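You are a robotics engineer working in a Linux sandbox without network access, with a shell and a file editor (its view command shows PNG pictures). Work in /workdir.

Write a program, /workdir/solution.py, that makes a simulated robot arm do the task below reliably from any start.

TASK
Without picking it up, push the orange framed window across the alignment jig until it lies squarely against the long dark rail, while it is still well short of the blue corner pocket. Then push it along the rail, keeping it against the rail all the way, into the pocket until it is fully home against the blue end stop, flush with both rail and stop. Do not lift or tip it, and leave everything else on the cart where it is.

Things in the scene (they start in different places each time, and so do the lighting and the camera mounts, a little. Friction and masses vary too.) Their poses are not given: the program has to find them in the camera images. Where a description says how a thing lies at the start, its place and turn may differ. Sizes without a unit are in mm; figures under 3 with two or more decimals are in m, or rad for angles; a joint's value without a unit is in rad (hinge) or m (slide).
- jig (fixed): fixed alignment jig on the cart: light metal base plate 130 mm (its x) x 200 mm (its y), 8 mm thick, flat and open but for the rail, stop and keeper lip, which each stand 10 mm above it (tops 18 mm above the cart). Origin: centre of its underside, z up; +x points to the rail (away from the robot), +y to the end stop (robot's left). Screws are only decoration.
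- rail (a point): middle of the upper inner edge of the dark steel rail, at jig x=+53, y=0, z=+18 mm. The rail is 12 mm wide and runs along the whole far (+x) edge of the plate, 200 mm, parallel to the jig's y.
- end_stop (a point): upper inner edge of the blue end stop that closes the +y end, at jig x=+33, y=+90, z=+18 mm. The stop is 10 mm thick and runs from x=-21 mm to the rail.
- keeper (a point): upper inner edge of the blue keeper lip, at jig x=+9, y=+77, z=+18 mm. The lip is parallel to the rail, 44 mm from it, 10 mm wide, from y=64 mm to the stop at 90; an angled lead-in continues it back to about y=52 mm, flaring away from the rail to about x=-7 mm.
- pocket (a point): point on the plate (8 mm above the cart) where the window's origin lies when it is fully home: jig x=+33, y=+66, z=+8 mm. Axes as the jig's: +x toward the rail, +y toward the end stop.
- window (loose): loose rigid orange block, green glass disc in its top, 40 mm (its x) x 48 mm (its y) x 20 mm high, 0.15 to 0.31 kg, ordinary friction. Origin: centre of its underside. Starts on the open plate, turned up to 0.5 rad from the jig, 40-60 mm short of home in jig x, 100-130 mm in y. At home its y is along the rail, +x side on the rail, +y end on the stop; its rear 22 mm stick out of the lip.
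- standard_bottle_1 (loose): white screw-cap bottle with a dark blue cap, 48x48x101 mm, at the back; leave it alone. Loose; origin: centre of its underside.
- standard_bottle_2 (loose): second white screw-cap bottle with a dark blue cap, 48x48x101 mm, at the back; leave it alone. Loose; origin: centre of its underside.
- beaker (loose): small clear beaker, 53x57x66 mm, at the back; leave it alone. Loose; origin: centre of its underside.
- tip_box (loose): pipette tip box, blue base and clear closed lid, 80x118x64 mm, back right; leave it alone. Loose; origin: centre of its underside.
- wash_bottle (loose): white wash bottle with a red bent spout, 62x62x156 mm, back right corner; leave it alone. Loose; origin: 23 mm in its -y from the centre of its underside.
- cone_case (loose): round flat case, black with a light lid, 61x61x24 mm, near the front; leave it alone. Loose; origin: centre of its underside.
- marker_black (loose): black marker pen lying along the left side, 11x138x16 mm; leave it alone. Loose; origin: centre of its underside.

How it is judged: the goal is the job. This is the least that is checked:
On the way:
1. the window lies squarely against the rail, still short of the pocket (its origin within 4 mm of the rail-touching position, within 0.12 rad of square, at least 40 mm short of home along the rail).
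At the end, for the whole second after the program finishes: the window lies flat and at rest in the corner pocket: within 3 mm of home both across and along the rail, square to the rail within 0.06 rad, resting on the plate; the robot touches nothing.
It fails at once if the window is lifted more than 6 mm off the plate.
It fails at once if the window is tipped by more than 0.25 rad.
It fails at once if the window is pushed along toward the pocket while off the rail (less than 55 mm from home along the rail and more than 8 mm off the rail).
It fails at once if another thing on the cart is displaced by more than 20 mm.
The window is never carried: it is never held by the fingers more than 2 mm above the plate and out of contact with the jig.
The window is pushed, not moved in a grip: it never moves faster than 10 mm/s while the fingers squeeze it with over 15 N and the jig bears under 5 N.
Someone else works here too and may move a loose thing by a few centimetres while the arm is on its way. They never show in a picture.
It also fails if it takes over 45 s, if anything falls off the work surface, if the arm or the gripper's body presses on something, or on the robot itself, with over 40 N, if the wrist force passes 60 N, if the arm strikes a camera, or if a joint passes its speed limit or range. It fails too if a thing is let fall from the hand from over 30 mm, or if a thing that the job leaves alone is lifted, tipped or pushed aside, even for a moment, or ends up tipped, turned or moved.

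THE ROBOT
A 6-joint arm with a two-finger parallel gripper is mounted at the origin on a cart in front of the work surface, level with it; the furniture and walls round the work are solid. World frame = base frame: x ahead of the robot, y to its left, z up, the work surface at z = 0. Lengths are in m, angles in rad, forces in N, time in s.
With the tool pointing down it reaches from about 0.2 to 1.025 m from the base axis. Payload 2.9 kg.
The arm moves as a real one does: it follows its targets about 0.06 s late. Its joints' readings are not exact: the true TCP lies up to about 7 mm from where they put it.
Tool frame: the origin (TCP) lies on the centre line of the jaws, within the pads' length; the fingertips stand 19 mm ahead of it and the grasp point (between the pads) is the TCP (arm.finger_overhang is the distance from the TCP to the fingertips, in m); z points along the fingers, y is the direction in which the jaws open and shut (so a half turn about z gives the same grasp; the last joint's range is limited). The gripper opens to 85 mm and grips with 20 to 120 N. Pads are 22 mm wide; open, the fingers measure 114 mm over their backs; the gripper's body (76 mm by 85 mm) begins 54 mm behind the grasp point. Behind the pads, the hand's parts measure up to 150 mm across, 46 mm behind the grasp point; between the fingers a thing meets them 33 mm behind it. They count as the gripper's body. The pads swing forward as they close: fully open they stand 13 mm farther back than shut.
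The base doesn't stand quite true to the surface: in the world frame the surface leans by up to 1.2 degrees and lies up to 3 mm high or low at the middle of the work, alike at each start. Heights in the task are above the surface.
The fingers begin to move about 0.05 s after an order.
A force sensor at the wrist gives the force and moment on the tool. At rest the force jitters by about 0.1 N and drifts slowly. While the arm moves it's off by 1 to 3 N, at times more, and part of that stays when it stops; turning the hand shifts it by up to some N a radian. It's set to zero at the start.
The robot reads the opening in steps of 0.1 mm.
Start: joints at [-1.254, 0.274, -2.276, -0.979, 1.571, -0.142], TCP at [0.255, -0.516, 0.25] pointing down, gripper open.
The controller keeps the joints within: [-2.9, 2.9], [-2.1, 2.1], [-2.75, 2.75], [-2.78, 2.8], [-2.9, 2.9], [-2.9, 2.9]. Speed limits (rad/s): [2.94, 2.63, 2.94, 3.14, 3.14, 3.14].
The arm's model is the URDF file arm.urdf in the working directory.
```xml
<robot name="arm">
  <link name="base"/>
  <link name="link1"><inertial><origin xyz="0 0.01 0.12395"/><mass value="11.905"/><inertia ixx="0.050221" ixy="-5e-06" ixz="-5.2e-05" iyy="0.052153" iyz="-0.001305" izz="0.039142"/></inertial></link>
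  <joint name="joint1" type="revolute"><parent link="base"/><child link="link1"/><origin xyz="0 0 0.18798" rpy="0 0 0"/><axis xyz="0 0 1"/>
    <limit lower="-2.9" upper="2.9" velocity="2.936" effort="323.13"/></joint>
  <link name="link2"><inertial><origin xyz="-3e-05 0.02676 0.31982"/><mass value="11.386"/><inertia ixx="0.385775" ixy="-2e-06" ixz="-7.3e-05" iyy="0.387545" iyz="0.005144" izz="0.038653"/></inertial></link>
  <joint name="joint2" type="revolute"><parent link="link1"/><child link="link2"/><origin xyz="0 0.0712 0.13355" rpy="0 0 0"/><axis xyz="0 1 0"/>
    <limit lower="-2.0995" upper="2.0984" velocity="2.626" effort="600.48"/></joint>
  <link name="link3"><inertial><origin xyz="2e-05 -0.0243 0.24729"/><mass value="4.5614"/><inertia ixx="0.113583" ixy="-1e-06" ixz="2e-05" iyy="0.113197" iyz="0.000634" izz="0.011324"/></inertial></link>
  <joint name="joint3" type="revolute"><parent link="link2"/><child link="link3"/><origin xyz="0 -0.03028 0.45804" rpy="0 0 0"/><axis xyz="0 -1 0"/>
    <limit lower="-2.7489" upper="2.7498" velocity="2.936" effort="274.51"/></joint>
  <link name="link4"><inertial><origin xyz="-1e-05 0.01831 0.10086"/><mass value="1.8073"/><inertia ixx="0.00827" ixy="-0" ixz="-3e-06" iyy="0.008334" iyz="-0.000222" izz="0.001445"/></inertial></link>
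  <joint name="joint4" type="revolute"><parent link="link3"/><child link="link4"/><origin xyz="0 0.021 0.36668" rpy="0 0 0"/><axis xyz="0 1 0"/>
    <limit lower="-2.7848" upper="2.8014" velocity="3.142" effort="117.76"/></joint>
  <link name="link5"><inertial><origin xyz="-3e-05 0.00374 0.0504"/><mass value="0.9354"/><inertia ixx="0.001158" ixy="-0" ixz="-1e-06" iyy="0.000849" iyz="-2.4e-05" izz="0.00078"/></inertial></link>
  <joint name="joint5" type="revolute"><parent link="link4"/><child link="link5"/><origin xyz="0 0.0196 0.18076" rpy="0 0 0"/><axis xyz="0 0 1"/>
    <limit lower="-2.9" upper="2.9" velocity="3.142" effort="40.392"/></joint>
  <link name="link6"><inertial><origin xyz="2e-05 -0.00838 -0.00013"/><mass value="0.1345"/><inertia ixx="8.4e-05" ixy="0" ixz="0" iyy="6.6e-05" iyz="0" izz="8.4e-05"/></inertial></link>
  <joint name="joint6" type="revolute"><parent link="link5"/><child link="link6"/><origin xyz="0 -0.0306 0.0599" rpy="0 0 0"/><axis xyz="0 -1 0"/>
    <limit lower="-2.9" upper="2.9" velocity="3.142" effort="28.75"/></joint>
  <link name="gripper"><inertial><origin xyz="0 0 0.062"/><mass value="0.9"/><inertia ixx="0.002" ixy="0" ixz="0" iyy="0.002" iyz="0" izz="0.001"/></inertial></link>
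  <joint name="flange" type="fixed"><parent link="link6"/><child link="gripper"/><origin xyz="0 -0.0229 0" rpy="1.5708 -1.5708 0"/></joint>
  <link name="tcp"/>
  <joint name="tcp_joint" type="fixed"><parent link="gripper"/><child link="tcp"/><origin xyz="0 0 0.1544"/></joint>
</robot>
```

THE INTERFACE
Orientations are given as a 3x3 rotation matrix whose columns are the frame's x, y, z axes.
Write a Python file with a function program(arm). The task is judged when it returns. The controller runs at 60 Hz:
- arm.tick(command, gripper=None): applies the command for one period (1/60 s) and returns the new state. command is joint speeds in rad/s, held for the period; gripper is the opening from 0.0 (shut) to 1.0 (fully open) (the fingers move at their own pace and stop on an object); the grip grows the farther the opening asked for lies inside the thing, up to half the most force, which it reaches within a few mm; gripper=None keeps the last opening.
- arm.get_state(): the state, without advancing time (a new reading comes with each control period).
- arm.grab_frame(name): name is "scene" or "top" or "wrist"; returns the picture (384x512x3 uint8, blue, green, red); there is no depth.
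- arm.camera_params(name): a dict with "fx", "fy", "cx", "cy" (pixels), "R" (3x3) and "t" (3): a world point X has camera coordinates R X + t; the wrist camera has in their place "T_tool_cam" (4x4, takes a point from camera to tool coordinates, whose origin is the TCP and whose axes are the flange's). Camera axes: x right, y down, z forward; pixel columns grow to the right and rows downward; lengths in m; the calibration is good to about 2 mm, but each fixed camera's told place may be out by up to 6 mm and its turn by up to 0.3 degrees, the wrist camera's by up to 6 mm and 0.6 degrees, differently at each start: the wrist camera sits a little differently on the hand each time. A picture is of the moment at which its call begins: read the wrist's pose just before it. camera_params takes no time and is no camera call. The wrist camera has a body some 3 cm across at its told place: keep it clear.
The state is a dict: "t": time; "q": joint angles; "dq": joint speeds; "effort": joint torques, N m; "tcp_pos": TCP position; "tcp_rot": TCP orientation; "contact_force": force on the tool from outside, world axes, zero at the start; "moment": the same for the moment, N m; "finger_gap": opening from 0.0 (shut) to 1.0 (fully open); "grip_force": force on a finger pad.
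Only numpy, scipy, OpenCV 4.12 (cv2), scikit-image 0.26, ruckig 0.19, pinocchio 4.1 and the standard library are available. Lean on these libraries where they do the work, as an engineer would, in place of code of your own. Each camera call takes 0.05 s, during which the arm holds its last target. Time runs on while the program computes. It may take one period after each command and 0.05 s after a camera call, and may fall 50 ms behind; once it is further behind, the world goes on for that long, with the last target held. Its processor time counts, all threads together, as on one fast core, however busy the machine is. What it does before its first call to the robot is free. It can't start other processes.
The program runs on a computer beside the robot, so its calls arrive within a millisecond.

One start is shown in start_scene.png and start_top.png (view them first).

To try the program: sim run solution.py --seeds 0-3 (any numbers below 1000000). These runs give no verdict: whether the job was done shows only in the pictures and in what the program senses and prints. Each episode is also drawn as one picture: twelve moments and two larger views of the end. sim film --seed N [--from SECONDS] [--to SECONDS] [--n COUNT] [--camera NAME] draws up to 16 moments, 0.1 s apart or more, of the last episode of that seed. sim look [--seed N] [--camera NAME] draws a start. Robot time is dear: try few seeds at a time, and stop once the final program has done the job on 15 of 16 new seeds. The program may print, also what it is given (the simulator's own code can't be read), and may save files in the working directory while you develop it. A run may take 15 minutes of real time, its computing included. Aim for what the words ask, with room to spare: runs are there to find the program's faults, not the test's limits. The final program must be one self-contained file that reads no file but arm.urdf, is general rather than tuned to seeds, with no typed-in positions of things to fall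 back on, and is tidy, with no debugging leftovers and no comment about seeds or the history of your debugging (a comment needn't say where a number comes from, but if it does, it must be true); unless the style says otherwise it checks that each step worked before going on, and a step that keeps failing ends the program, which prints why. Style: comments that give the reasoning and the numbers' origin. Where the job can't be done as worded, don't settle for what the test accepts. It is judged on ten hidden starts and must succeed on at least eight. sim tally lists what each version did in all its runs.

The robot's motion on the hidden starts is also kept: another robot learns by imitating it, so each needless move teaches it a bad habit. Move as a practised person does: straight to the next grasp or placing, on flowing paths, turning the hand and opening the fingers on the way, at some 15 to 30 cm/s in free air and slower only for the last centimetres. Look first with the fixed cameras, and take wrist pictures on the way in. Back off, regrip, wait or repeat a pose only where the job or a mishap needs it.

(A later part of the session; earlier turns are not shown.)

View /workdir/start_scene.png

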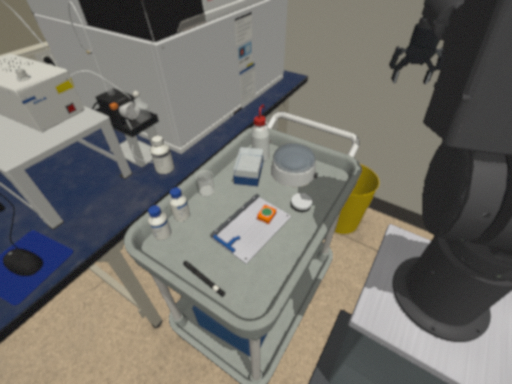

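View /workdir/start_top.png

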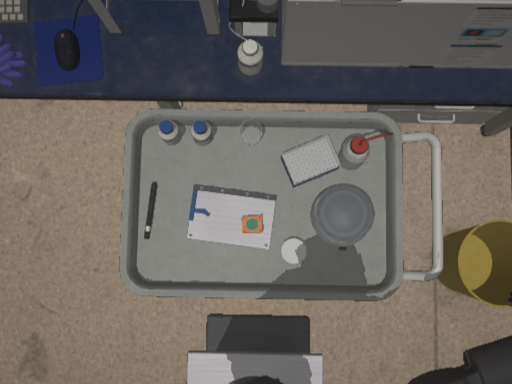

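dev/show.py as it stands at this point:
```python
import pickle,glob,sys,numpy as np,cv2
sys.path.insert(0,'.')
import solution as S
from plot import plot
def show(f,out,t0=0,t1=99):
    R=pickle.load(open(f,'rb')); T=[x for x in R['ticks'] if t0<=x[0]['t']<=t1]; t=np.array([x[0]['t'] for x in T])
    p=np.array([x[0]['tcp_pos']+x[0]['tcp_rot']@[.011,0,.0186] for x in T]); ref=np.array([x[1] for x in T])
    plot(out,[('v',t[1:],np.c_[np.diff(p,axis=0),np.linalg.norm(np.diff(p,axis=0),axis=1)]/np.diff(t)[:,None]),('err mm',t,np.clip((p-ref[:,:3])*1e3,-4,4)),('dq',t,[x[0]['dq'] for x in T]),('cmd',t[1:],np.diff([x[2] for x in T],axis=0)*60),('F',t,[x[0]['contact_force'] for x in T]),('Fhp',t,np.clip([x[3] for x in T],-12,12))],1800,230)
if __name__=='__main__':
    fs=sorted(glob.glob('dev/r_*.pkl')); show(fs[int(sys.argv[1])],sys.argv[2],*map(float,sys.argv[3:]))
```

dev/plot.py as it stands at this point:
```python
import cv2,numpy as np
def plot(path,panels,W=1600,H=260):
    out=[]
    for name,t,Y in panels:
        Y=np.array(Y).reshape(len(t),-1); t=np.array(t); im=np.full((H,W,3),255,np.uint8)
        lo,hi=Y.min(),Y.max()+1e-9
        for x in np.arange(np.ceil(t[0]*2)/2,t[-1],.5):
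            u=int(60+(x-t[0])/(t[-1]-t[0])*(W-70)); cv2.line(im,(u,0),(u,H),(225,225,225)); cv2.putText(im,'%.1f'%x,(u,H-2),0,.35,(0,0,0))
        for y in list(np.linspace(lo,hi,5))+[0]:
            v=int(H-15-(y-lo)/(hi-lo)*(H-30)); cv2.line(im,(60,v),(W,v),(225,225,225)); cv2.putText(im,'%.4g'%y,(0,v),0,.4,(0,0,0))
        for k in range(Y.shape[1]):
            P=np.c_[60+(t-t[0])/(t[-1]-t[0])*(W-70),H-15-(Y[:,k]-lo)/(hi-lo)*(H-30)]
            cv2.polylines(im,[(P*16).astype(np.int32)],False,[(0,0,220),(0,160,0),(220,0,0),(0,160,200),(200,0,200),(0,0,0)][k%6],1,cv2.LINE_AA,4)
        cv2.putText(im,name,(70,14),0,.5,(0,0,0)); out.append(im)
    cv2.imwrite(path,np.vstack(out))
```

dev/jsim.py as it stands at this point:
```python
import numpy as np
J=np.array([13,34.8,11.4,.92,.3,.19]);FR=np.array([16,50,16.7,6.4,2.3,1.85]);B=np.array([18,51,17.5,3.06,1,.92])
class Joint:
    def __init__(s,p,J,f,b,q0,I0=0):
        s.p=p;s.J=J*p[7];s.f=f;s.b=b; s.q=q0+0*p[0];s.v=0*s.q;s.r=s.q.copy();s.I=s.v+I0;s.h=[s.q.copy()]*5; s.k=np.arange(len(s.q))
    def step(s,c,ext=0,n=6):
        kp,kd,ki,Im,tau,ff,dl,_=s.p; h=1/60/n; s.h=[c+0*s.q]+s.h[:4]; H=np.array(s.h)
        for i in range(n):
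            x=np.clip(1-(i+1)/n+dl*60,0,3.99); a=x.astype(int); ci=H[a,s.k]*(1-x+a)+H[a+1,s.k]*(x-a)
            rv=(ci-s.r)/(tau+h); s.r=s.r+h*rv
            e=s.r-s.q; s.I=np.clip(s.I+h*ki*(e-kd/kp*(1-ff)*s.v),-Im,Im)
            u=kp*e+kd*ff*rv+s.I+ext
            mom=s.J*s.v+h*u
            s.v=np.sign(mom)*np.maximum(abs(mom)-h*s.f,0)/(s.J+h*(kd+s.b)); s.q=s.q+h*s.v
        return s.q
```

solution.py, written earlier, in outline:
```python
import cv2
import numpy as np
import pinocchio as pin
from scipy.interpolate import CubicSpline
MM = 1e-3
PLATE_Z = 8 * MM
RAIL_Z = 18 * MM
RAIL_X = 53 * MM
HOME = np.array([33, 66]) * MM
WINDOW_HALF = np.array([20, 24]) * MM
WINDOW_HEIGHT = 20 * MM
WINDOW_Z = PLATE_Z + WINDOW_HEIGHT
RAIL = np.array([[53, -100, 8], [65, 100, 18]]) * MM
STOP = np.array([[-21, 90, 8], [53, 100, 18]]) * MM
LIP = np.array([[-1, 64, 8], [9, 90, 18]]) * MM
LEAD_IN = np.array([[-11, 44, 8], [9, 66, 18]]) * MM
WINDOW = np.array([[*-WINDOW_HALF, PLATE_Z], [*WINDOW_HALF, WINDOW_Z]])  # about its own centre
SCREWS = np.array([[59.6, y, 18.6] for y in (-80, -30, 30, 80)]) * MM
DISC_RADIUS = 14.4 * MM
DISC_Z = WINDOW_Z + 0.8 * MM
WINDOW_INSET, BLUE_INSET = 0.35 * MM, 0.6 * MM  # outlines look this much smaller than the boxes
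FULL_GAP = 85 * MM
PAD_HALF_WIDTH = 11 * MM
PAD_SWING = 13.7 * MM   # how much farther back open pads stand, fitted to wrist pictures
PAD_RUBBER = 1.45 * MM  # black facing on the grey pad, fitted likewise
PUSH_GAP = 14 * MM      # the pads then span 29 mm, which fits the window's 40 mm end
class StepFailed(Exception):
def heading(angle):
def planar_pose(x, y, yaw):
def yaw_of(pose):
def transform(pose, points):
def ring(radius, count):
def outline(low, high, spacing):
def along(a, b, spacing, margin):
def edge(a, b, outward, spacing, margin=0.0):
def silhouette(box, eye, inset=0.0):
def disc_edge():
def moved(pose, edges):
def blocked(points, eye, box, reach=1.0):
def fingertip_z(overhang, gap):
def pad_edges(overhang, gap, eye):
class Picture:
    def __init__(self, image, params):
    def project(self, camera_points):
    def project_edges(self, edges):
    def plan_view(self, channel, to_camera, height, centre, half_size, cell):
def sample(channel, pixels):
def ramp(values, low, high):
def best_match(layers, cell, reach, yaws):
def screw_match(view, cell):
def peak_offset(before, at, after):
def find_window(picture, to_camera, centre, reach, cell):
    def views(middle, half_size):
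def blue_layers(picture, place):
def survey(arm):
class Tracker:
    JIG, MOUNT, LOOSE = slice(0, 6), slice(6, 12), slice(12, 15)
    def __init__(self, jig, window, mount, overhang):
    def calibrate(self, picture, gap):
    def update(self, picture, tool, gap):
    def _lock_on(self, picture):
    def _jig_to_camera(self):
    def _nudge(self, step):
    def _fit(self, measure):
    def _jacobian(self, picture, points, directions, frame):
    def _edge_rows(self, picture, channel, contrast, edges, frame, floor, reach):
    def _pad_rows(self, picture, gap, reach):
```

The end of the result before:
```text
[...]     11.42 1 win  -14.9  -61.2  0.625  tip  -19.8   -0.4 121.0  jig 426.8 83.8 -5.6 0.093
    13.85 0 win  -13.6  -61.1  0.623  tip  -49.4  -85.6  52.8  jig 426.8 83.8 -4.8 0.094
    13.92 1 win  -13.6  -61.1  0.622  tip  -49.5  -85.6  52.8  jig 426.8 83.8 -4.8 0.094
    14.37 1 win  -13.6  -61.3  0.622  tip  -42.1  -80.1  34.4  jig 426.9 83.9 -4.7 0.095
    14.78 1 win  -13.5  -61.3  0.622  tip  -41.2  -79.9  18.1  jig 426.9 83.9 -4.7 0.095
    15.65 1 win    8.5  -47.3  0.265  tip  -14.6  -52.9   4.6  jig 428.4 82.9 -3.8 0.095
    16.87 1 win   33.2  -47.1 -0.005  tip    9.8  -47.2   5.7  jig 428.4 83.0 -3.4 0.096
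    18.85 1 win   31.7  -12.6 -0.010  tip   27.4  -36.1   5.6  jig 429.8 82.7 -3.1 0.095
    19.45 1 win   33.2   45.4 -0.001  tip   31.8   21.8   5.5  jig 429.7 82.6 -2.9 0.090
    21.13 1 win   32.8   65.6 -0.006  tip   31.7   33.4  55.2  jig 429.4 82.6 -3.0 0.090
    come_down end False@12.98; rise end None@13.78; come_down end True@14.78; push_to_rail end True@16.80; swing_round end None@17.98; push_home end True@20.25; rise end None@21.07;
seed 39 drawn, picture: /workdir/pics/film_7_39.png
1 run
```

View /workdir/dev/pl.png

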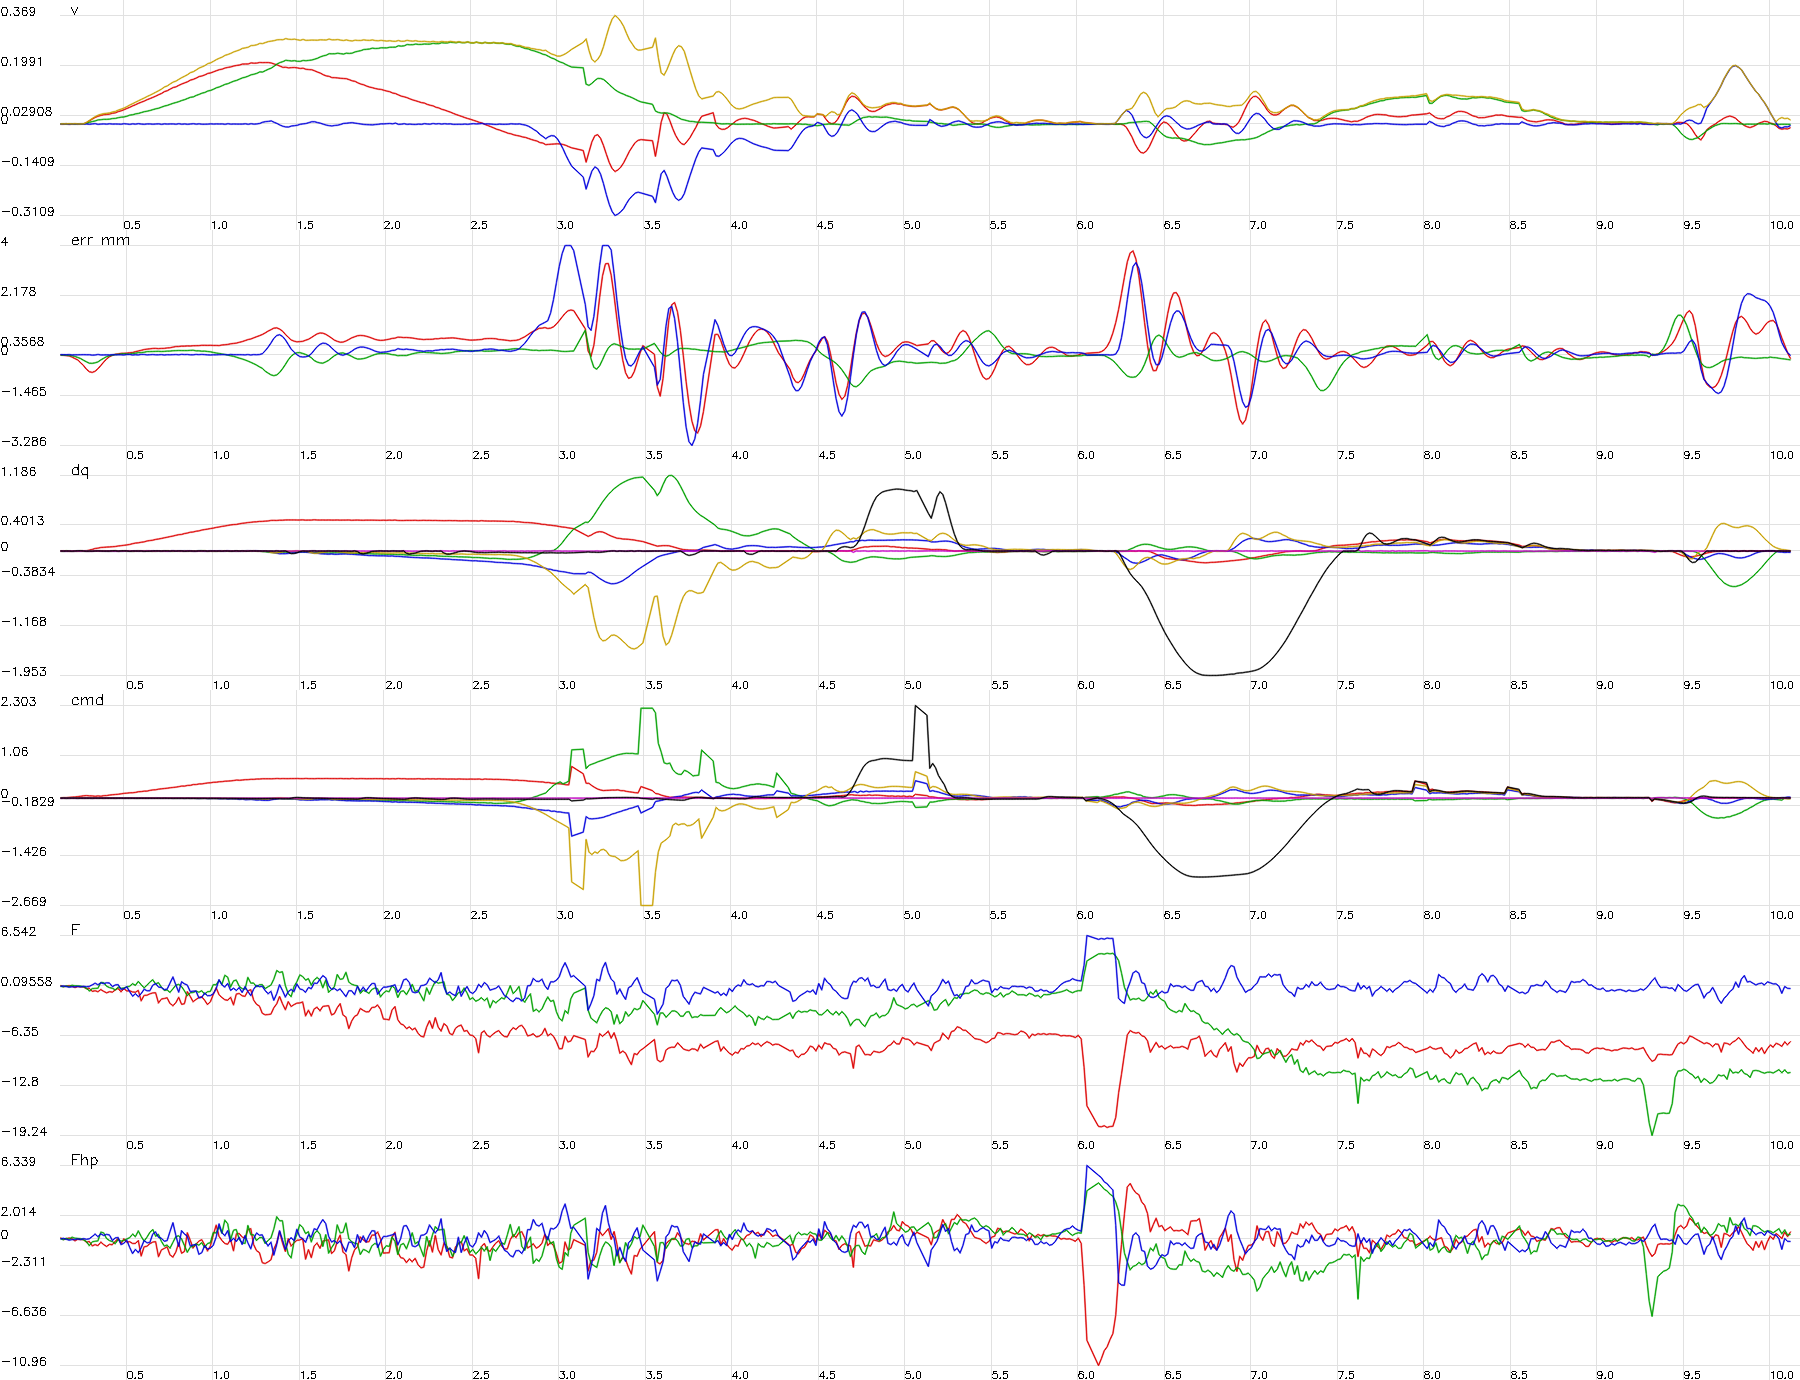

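```bash
cd /workdir; cat > dev/frames.py <<'E'
import pickle,glob,sys,numpy as np,cv2
sys.path.insert(0,'.')
import solution as S, ov
R=pickle.load(open(sorted(glob.glob('dev/r_*.pkl'))[int(sys.argv[1])],'rb')); ims=[]
for k in map(int,sys.argv[2:]):
    l=R['looks'][k]; n,st,im,c=R['frames'][l['frame']]; tr=S.Tracker(l['jig'],l['w'],l['mount'],.019); tr.tool=l['tool']; pic=S.Picture(im,c); gap=st['finger_gap']*.085
    print(k,ov.stats(tr,pic,gap)); ims.append(ov.overlay(S,tr,im,pic,gap)[:640,:900])
cv2.imwrite('dev/m.png',np.vstack([np.hstack(ims[i:i+2]) for i in range(0,len(ims),2)]))
E
python3 dev/frames.py -1 2 12 13 14 15 16; python3 dev/show.py -1 dev/pl2.png 14 22
```

View /workdir/dev/m.png

View /workdir/dev/pl2.png

```text
2 45 -0.02 0.26 | 0 | 76 -0.05 0.26 | 40 +0.35 0.25 | 0
12 31 -0.05 0.26 | 4 +0.01 0.06 | 58 -0.10 0.19 | 40 +0.15 0.32 | 0
13 31 -0.07 0.26 | 4 +0.00 0.07 | 34 -0.06 0.25 | 40 +0.16 0.26 | 0
14 33 -0.06 0.28 | 4 -0.01 0.17 | 62 -0.07 0.31 | 40 +0.14 0.23 | 0
15 33 -0.07 0.26 | 4 +0.01 0.20 | 59 +0.14 0.39 | 40 +0.01 0.34 | 51 +0.45 0.49
16 45 -0.06 0.28 | 4 +0.04 0.16 | 56 +0.19 0.54 | 40 -0.15 0.22 | 38 +0.11 0.22
```

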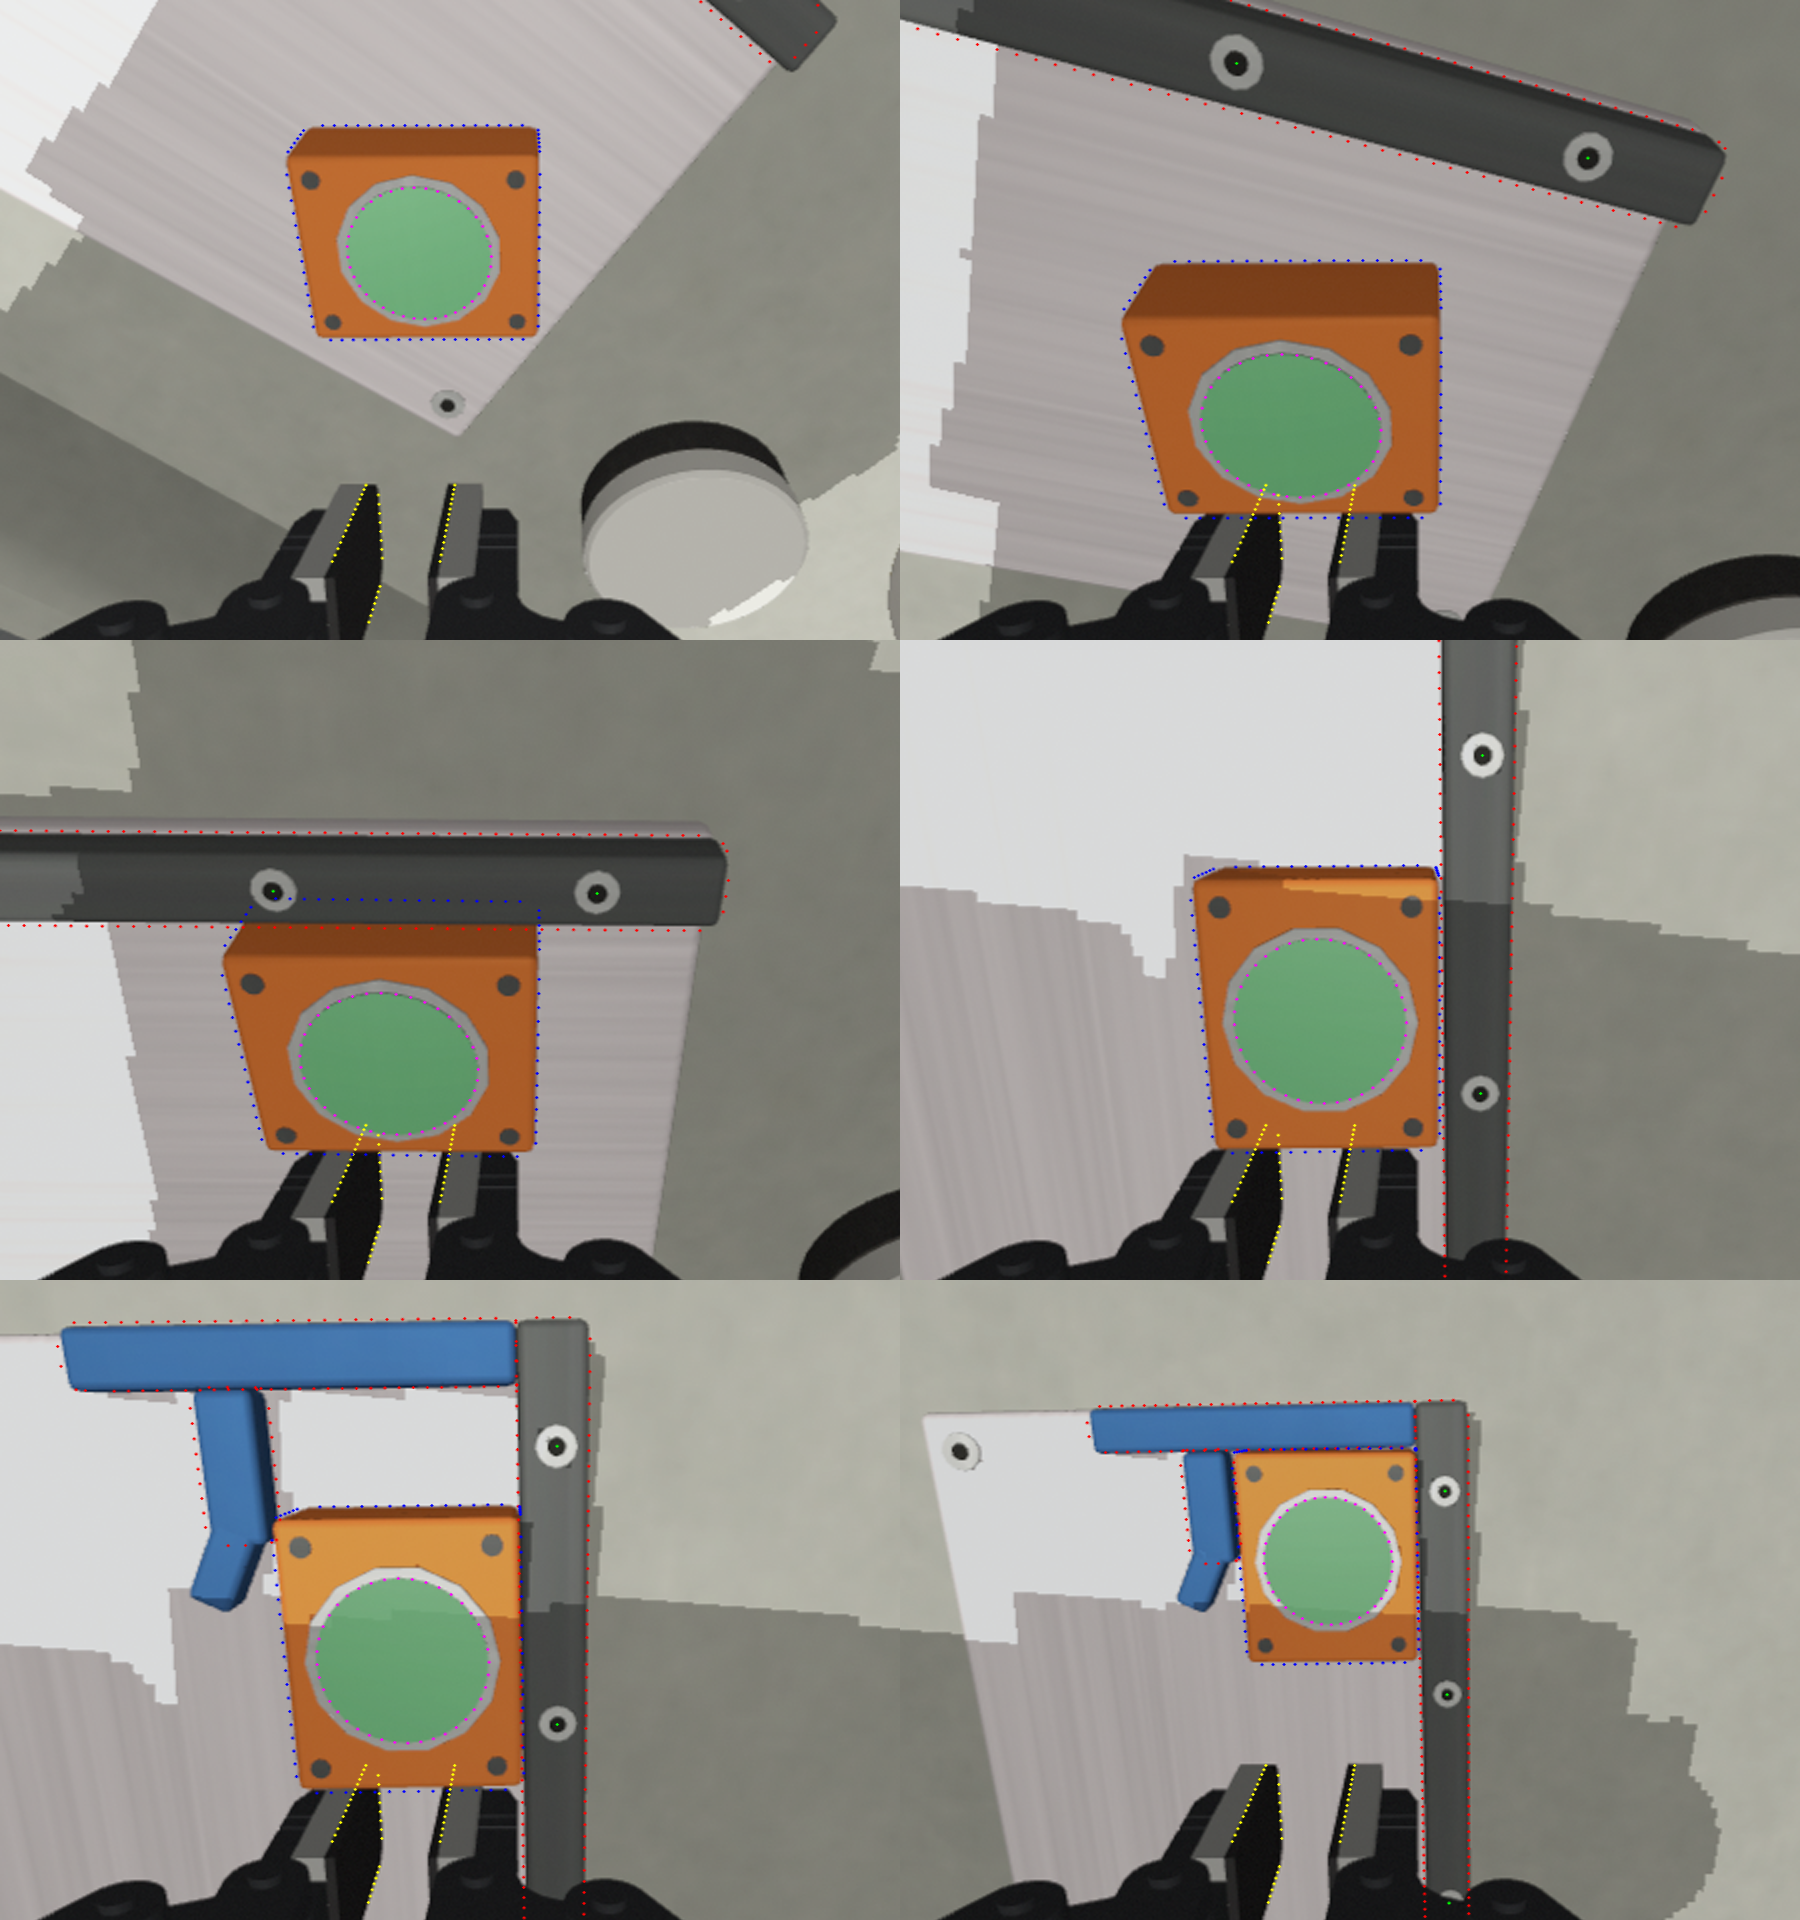

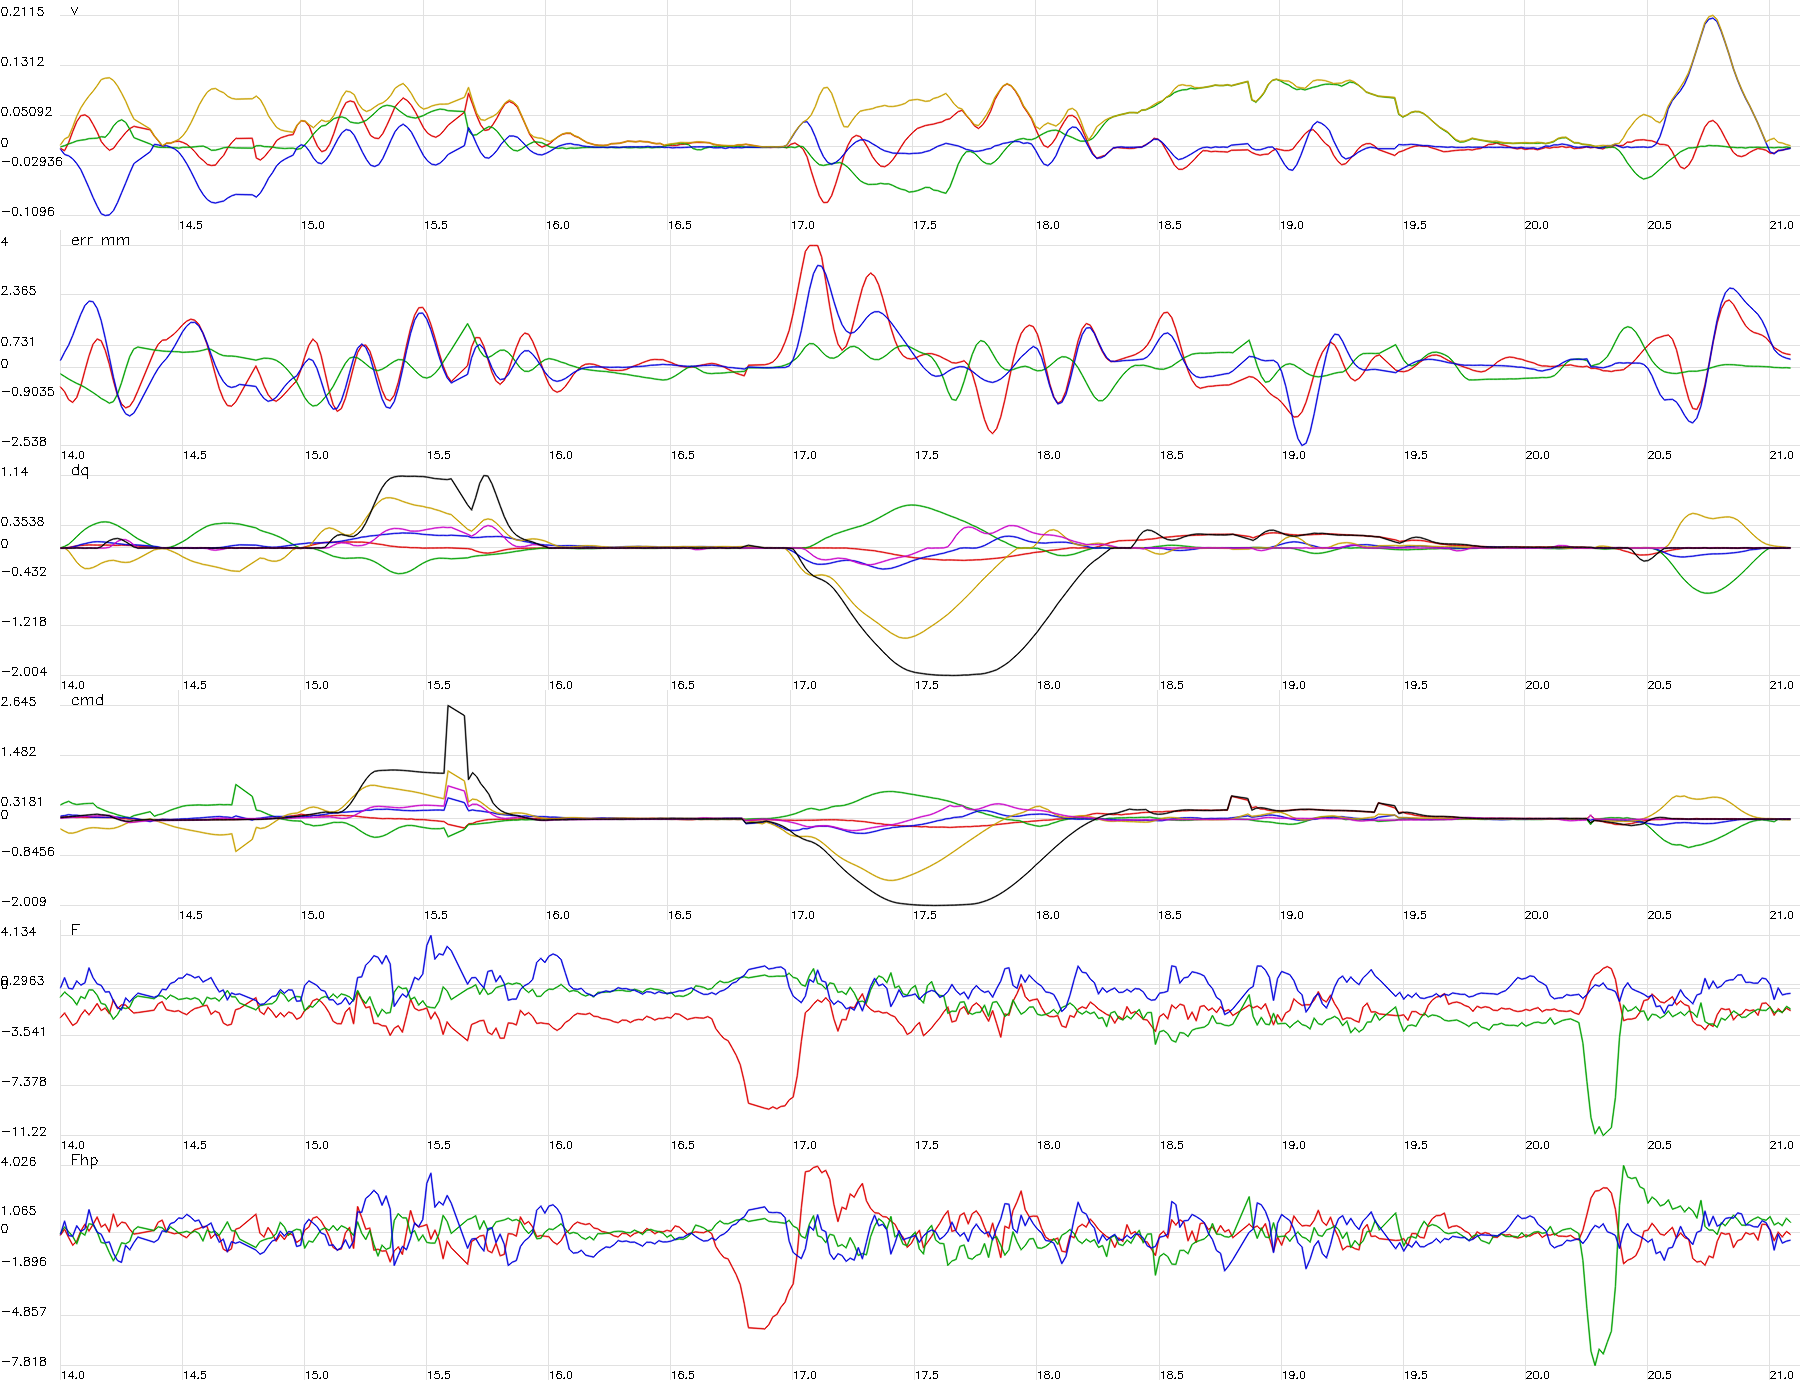

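```bash
cd /workdir; cat > dev/fit4.py <<'E'
import pickle,glob,numpy as np,pinocchio as pin
from scipy.optimize import least_squares
from scipy.signal import lfilter
from plot import plot
np.set_printoptions(precision=4,suppress=True,linewidth=220)
M=pin.buildModelFromUrdf('arm.urdf'); D=M.createData()
def load(i):
    T=pickle.load(open(sorted(glob.glob('dev/r_*.pkl'))[i],'rb'))['ticks']
    t=np.array([x[0]['t'] for x in T]); q=np.array([x[0]['q'] for x in T]); dq=np.array([x[0]['dq'] for x in T]); ef=np.array([x[0]['effort'] for x in T]); c=np.array([x[2] for x in T])
    u=ef-np.array([pin.computeGeneralizedGravity(M,D,x).copy() for x in q])
    k=np.round(t*60).astype(int); C=c[np.clip(np.searchsorted(k,np.arange(k[-1]+1),'right')-1,0,None)]
    return t,k,q,dq,u,C
S=[load(i) for i in(1,2,3)]
def lin(x,s,j):
    kp,kd,tau,dl,ff=x[:5]; t,k,q,dq,u,C=s; n=8; tt=np.arange(len(C)*n)/n/60; c=np.interp(tt-dl,np.arange(len(C))/60,C[:,j]); a=np.exp(-1/60/n/tau)
    r=lfilter([1-a],[1,-a],c-c[0])+c[0]; rv=np.gradient(r,tt); e=r[k*n]-q[:,j]
    return u[:,j]-kp*e-kd*(ff*rv[k*n]-dq[:,j]),e,rv[k*n]
P=[]
for j,kp,kd in((0,5700,280),(1,10000,500),(2,3700,140),(3,1800,35),(4,570,9),(5,400,5)):
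    def res(x):
        o=[]
        for s in S:
            I,e,rv=lin(x,s,j); ok=np.diff(s[1])==1; o.append((np.diff(I)-x[5]*(e[1:]+e[:-1])/120)[ok])
        return np.concatenate(o)/kp*1e3
    r=least_squares(res,[kp,kd,.04,.017,1,kp*2],x_scale=[kp,kd,.04,.017,1,kp],loss='soft_l1',f_scale=.03); print(j+1,r.x,np.median(abs(r.fun)))
    I,e,rv=lin(r.x,S[1],j)
    if j<4: P.append(('I, kp e, v j%d'%(j+1),S[1][0],np.c_[I,e*r.x[0],np.clip(S[1][3][:,j]*kp/20,-kp/150,kp/150)]))
plot('dev/pl.png',P,1800,330)
E
python3 dev/fit4.py
```

View /workdir/dev/pl.png

```text
1 [5832.8644  210.9421    0.0332    0.0135    1.2626  311.1189] 0.09925616521608772
2 [10190.4163   561.957      0.0577     0.017      1.3683 -1415.6314] 0.13569358730913209
3 [5019.7512  180.2646    0.0099    0.009     0.0073   23.016 ] 0.1200358296097739
4 [1842.6405   37.3751    0.0368    0.013     0.7203  426.9129] 0.06369548166688568
5 [592.673    7.6816   0.043    0.0134   0.9268 361.9351] 0.051414433007169885
6 [418.0407   5.0359   0.0373   0.0129   0.6082  73.676 ] 0.05797247130982292
numpy/lib/_function_base_impl.py:1317: RuntimeWarning: overflow encountered in multiply
  out[tuple(slice1)] = a * f[tuple(slice2)] + b * f[tuple(slice3)] \
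numpy/lib/_function_base_impl.py:1317: RuntimeWarning: invalid value encountered in multiply
  out[tuple(slice1)] = a * f[tuple(slice2)] + b * f[tuple(slice3)] \
numpy/lib/_function_base_impl.py:1317: RuntimeWarning: invalid value encountered in add
  out[tuple(slice1)] = a * f[tuple(slice2)] + b * f[tuple(slice3)] \
numpy/lib/_function_base_impl.py:1318: RuntimeWarning: overflow encountered in multiply
  + c * f[tuple(slice4)]
numpy/lib/_function_base_impl.py:1334: RuntimeWarning: invalid value encountered in scalar subtract
  out[tuple(slice1)] = (f[tuple(slice2)] - f[tuple(slice3)]) / dx_n
/workdir/dev/fit4.py:17: RuntimeWarning: overflow encountered in multiply
  return u[:,j]-kp*e-kd*(ff*rv[k*n]-dq[:,j]),e,rv[k*n]
/workdir/dev/fit4.py:23: RuntimeWarning: overflow encountered in multiply
  I,e,rv=lin(x,s,j); ok=np.diff(s[1])==1; o.append((np.diff(I)-x[5]*(e[1:]+e[:-1])/120)[ok])
/workdir/dev/fit4.py:17: RuntimeWarning: invalid value encountered in subtract
  return u[:,j]-kp*e-kd*(ff*rv[k*n]-dq[:,j]),e,rv[k*n]
```

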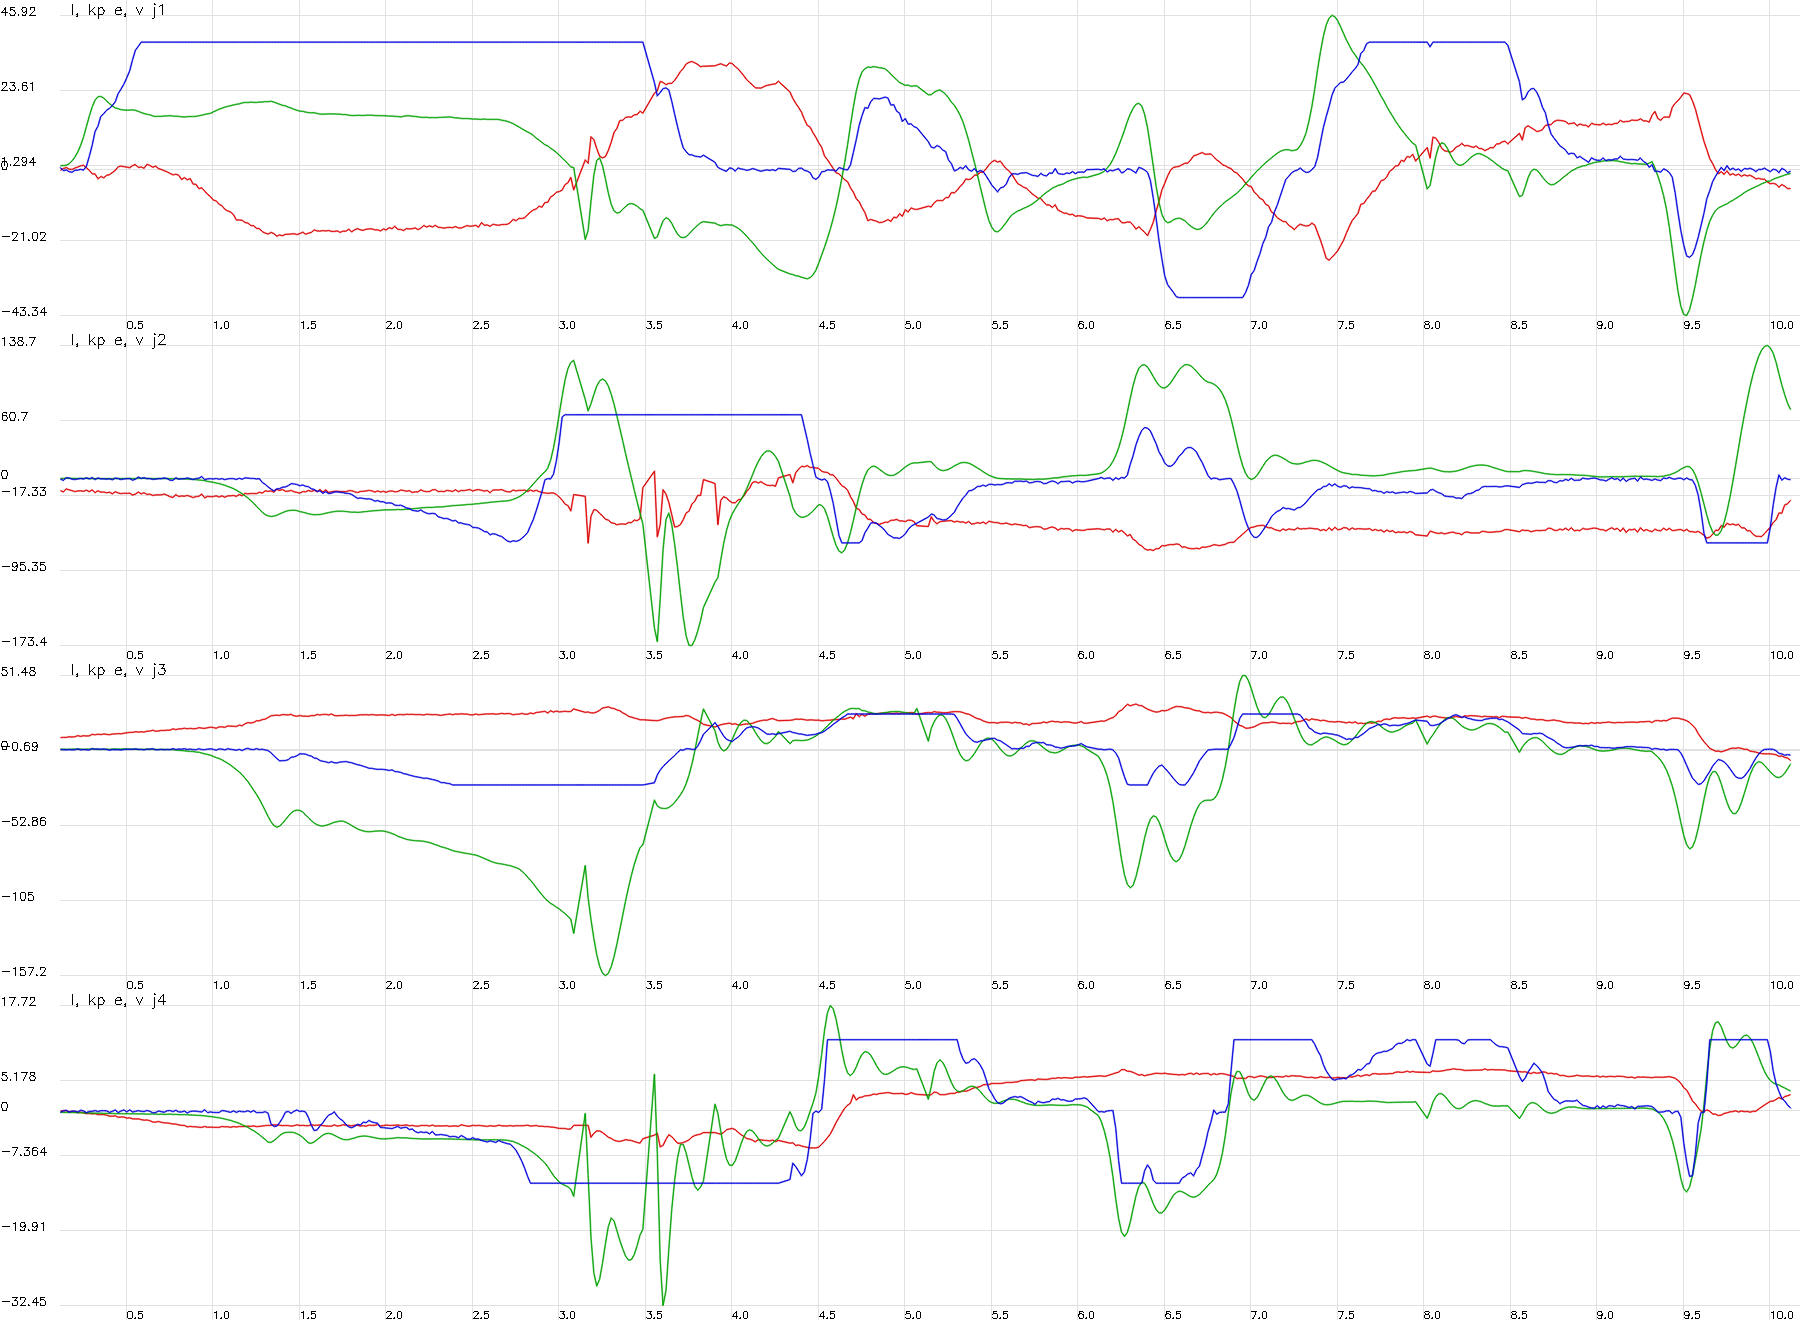

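```bash
cd /workdir; cat > dev/loop2.py <<'E'
import pickle,glob,sys,numpy as np,pinocchio as pin
sys.path.insert(0,'.'); import solution as S
from jsim import *
np.set_printoptions(precision=2,suppress=True,linewidth=220)
class H(S.Hand):
    def __init__(s): s.model=pin.buildModelFromUrdf('arm.urdf'); s.data=s.model.createData(); s.tcp=s.model.getFrameId('tcp'); s.tip=np.array([.011,0,.0186])
h=H(); refs=[]
from scipy.ndimage import gaussian_filter1d
for i,t0 in((2,2.5),(3,14)):
    T=[x for x in pickle.load(open(sorted(glob.glob('dev/r_*.pkl'))[i],'rb'))['ticks'] if x[0]['t']>t0]
    ck=np.array([x[4] for x in T]); q=np.array([h.joints(x[1],x[0]['q']) for x in T]); t=np.arange(ck[0],ck[-1],1/60)
    refs.append(gaussian_filter1d(np.array([np.interp(t,ck,q[:,j]) for j in range(6)]).T,1,axis=0,mode='nearest'))
    dq=np.array([x[0]['dq'] for x in T]); ef=np.array([x[0]['effort'] for x in T]); m=abs(dq[:,4])>.05
    if m.any(): print('j5 friction',np.linalg.lstsq(np.c_[np.sign(dq[m,4]),np.ones(m.sum())],ef[m,4],rcond=None)[0])
kp=np.array([5800,10200,3700,1850,590,420.]); kd=np.array([280,528,140,36,8,5.]); o=np.ones(6)
def run(Kp,Kd,Ki,leak,ff,af,v0=.003,show=1):
    out=[]
    for r in refs:
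      for ki,I0,fs in((0,.8,1),(3,0,1),(3,0,.8)):
        p=np.array([kp,kd,ki*kp,FR*1.1,.042*o,o,.017*o,o]); s=Joint(p,J,FR*fs,B,r[0],I0*FR); n=len(r); v=np.gradient(r,axis=0)*60; a=np.gradient(v,axis=0)*60
        F=lambda x,k:x[min(int(k),n-1)]*(1-k%1)+x[min(int(k)+1,n-1)]*(k%1)
        Q=[];I=0*o;V=[];sg=0*o;C=[]
        for i in range(1,n):
            e=np.clip(r[i-1]-s.q,-.005,.005); I+=(Ki*e-I*leak)/60; k=i+3.6; vv=F(v,k)
            sg+=(np.sign(vv)-sg)*np.minimum(abs(vv)/v0,1)*.5
            c=F(r,k)+Kp*e+I+Kd*(v[i-1]-s.v-.002*np.random.randn(6))+ff*sg*FR/kp+af*np.array([.0013,.0025,.002,0,0,0])*F(a,k)
            Q.append(s.step(c).copy());V.append(s.v.copy());C.append(c)
        E=(np.array(Q)-r[1:])[60:]*1e3; out.append(np.r_[np.percentile(abs(E),99,axis=0)[:4],E.std(0)[:4],(np.array(V)-v[1:])[60:].std(0)[:4]*100])
    out=np.array(out); print(Kp,Kd,Ki,leak,ff,af,v0,'|',out.max(0))
K=np.array([1,1,1,.5,.5,.3]); Dd=np.array([1,1,1,0,0,0])
run(K,.02*Dd,14,3,0,0)
for a in ((K,.02*Dd,14,3,.9,0),(K,.02*Dd,14,3,.9,1),(K*.5,.02*Dd,5,1,.9,1),(K*.5,.04*Dd,5,1,.9,1),(K,.04*Dd,5,1,.9,1),(K*.7,.04*Dd,8,1,.9,1),(K*.7,.04*Dd,3,.5,.9,1),(K*.7,.04*Dd,5,1,.75,1),(K*.7,.04*Dd,5,1,.9,1,.01),(K*.7,.04*Dd,5,1,.9,1,.001),(K*.7,.06*Dd,5,1,.9,1)): run(*a)
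E
python3 dev/loop2.py
```

```text
j5 friction [ 2.51 -0.04]
[1.  1.  1.  0.5 0.5 0.3] [0.02 0.02 0.02 0.   0.   0.  ] 14 3 0 0 0.003 | [2.7  6.3  6.03 5.38 0.71 1.87 2.28 1.47 1.25 3.24 4.4  3.67]
[1.  1.  1.  0.5 0.5 0.3] [0.02 0.02 0.02 0.   0.   0.  ] 14 3 0.9 0 0.003 | [0.98 4.64 4.12 2.66 0.48 1.44 1.78 0.92 0.5  2.12 3.55 1.93]
[1.  1.  1.  0.5 0.5 0.3] [0.02 0.02 0.02 0.   0.   0.  ] 14 3 0.9 1 0.003 | [0.91 5.06 4.53 2.66 0.47 1.31 1.87 0.92 0.52 2.3  3.61 1.93]
[0.5  0.5  0.5  0.25 0.25 0.15] [0.02 0.02 0.02 0.   0.   0.  ] 5 1 0.9 1 0.003 | [1.41 5.6  2.99 4.07 0.83 1.56 1.25 1.44 0.44 1.83 0.9  1.45]
[0.5  0.5  0.5  0.25 0.25 0.15] [0.04 0.04 0.04 0.   0.   0.  ] 5 1 0.9 1 0.003 | [1.42 4.96 2.89 4.07 0.82 1.46 1.23 1.44 0.41 1.55 0.77 1.45]
[1.  1.  1.  0.5 0.5 0.3] [0.04 0.04 0.04 0.   0.   0.  ] 5 1 0.9 1 0.003 | [1.16 3.98 2.48 3.68 0.67 1.2  1.02 1.3  0.38 1.44 0.75 1.56]
[0.7  0.7  0.7  0.35 0.35 0.21] [0.04 0.04 0.04 0.   0.   0.  ] 8 1 0.9 1 0.003 | [1.1  4.37 2.35 3.02 0.6  1.22 0.93 1.12 0.38 1.59 0.78 1.56]
[0.7  0.7  0.7  0.35 0.35 0.21] [0.04 0.04 0.04 0.   0.   0.  ] 3 0.5 0.9 1 0.003 | [1.64 4.33 3.2  4.9  0.94 1.53 1.36 1.7  0.4  1.44 0.74 1.45]
[0.7  0.7  0.7  0.35 0.35 0.21] [0.04 0.04 0.04 0.   0.   0.  ] 5 1 0.75 1 0.003 | [1.22 4.61 2.4  3.75 0.64 1.23 0.96 1.23 0.46 1.57 0.85 1.66]
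[0.7  0.7  0.7  0.35 0.35 0.21] [0.04 0.04 0.04 0.   0.   0.  ] 5 1 0.9 1 0.01 | [1.32 4.48 2.66 3.92 0.76 1.36 1.16 1.39 0.42 1.49 0.8  1.53]
[0.7  0.7  0.7  0.35 0.35 0.21] [0.04 0.04 0.04 0.   0.   0.  ] 5 1 0.9 1 0.001 | [1.31 4.45 2.7  3.88 0.75 1.34 1.13 1.37 0.39 1.49 0.74 1.46]
[0.7  0.7  0.7  0.35 0.35 0.21] [0.06 0.06 0.06 0.   0.   0.  ] 5 1 0.9 1 0.003 | [1.36 4.09 2.59 3.89 0.75 1.28 1.13 1.38 0.37 1.32 0.67 1.48]
```

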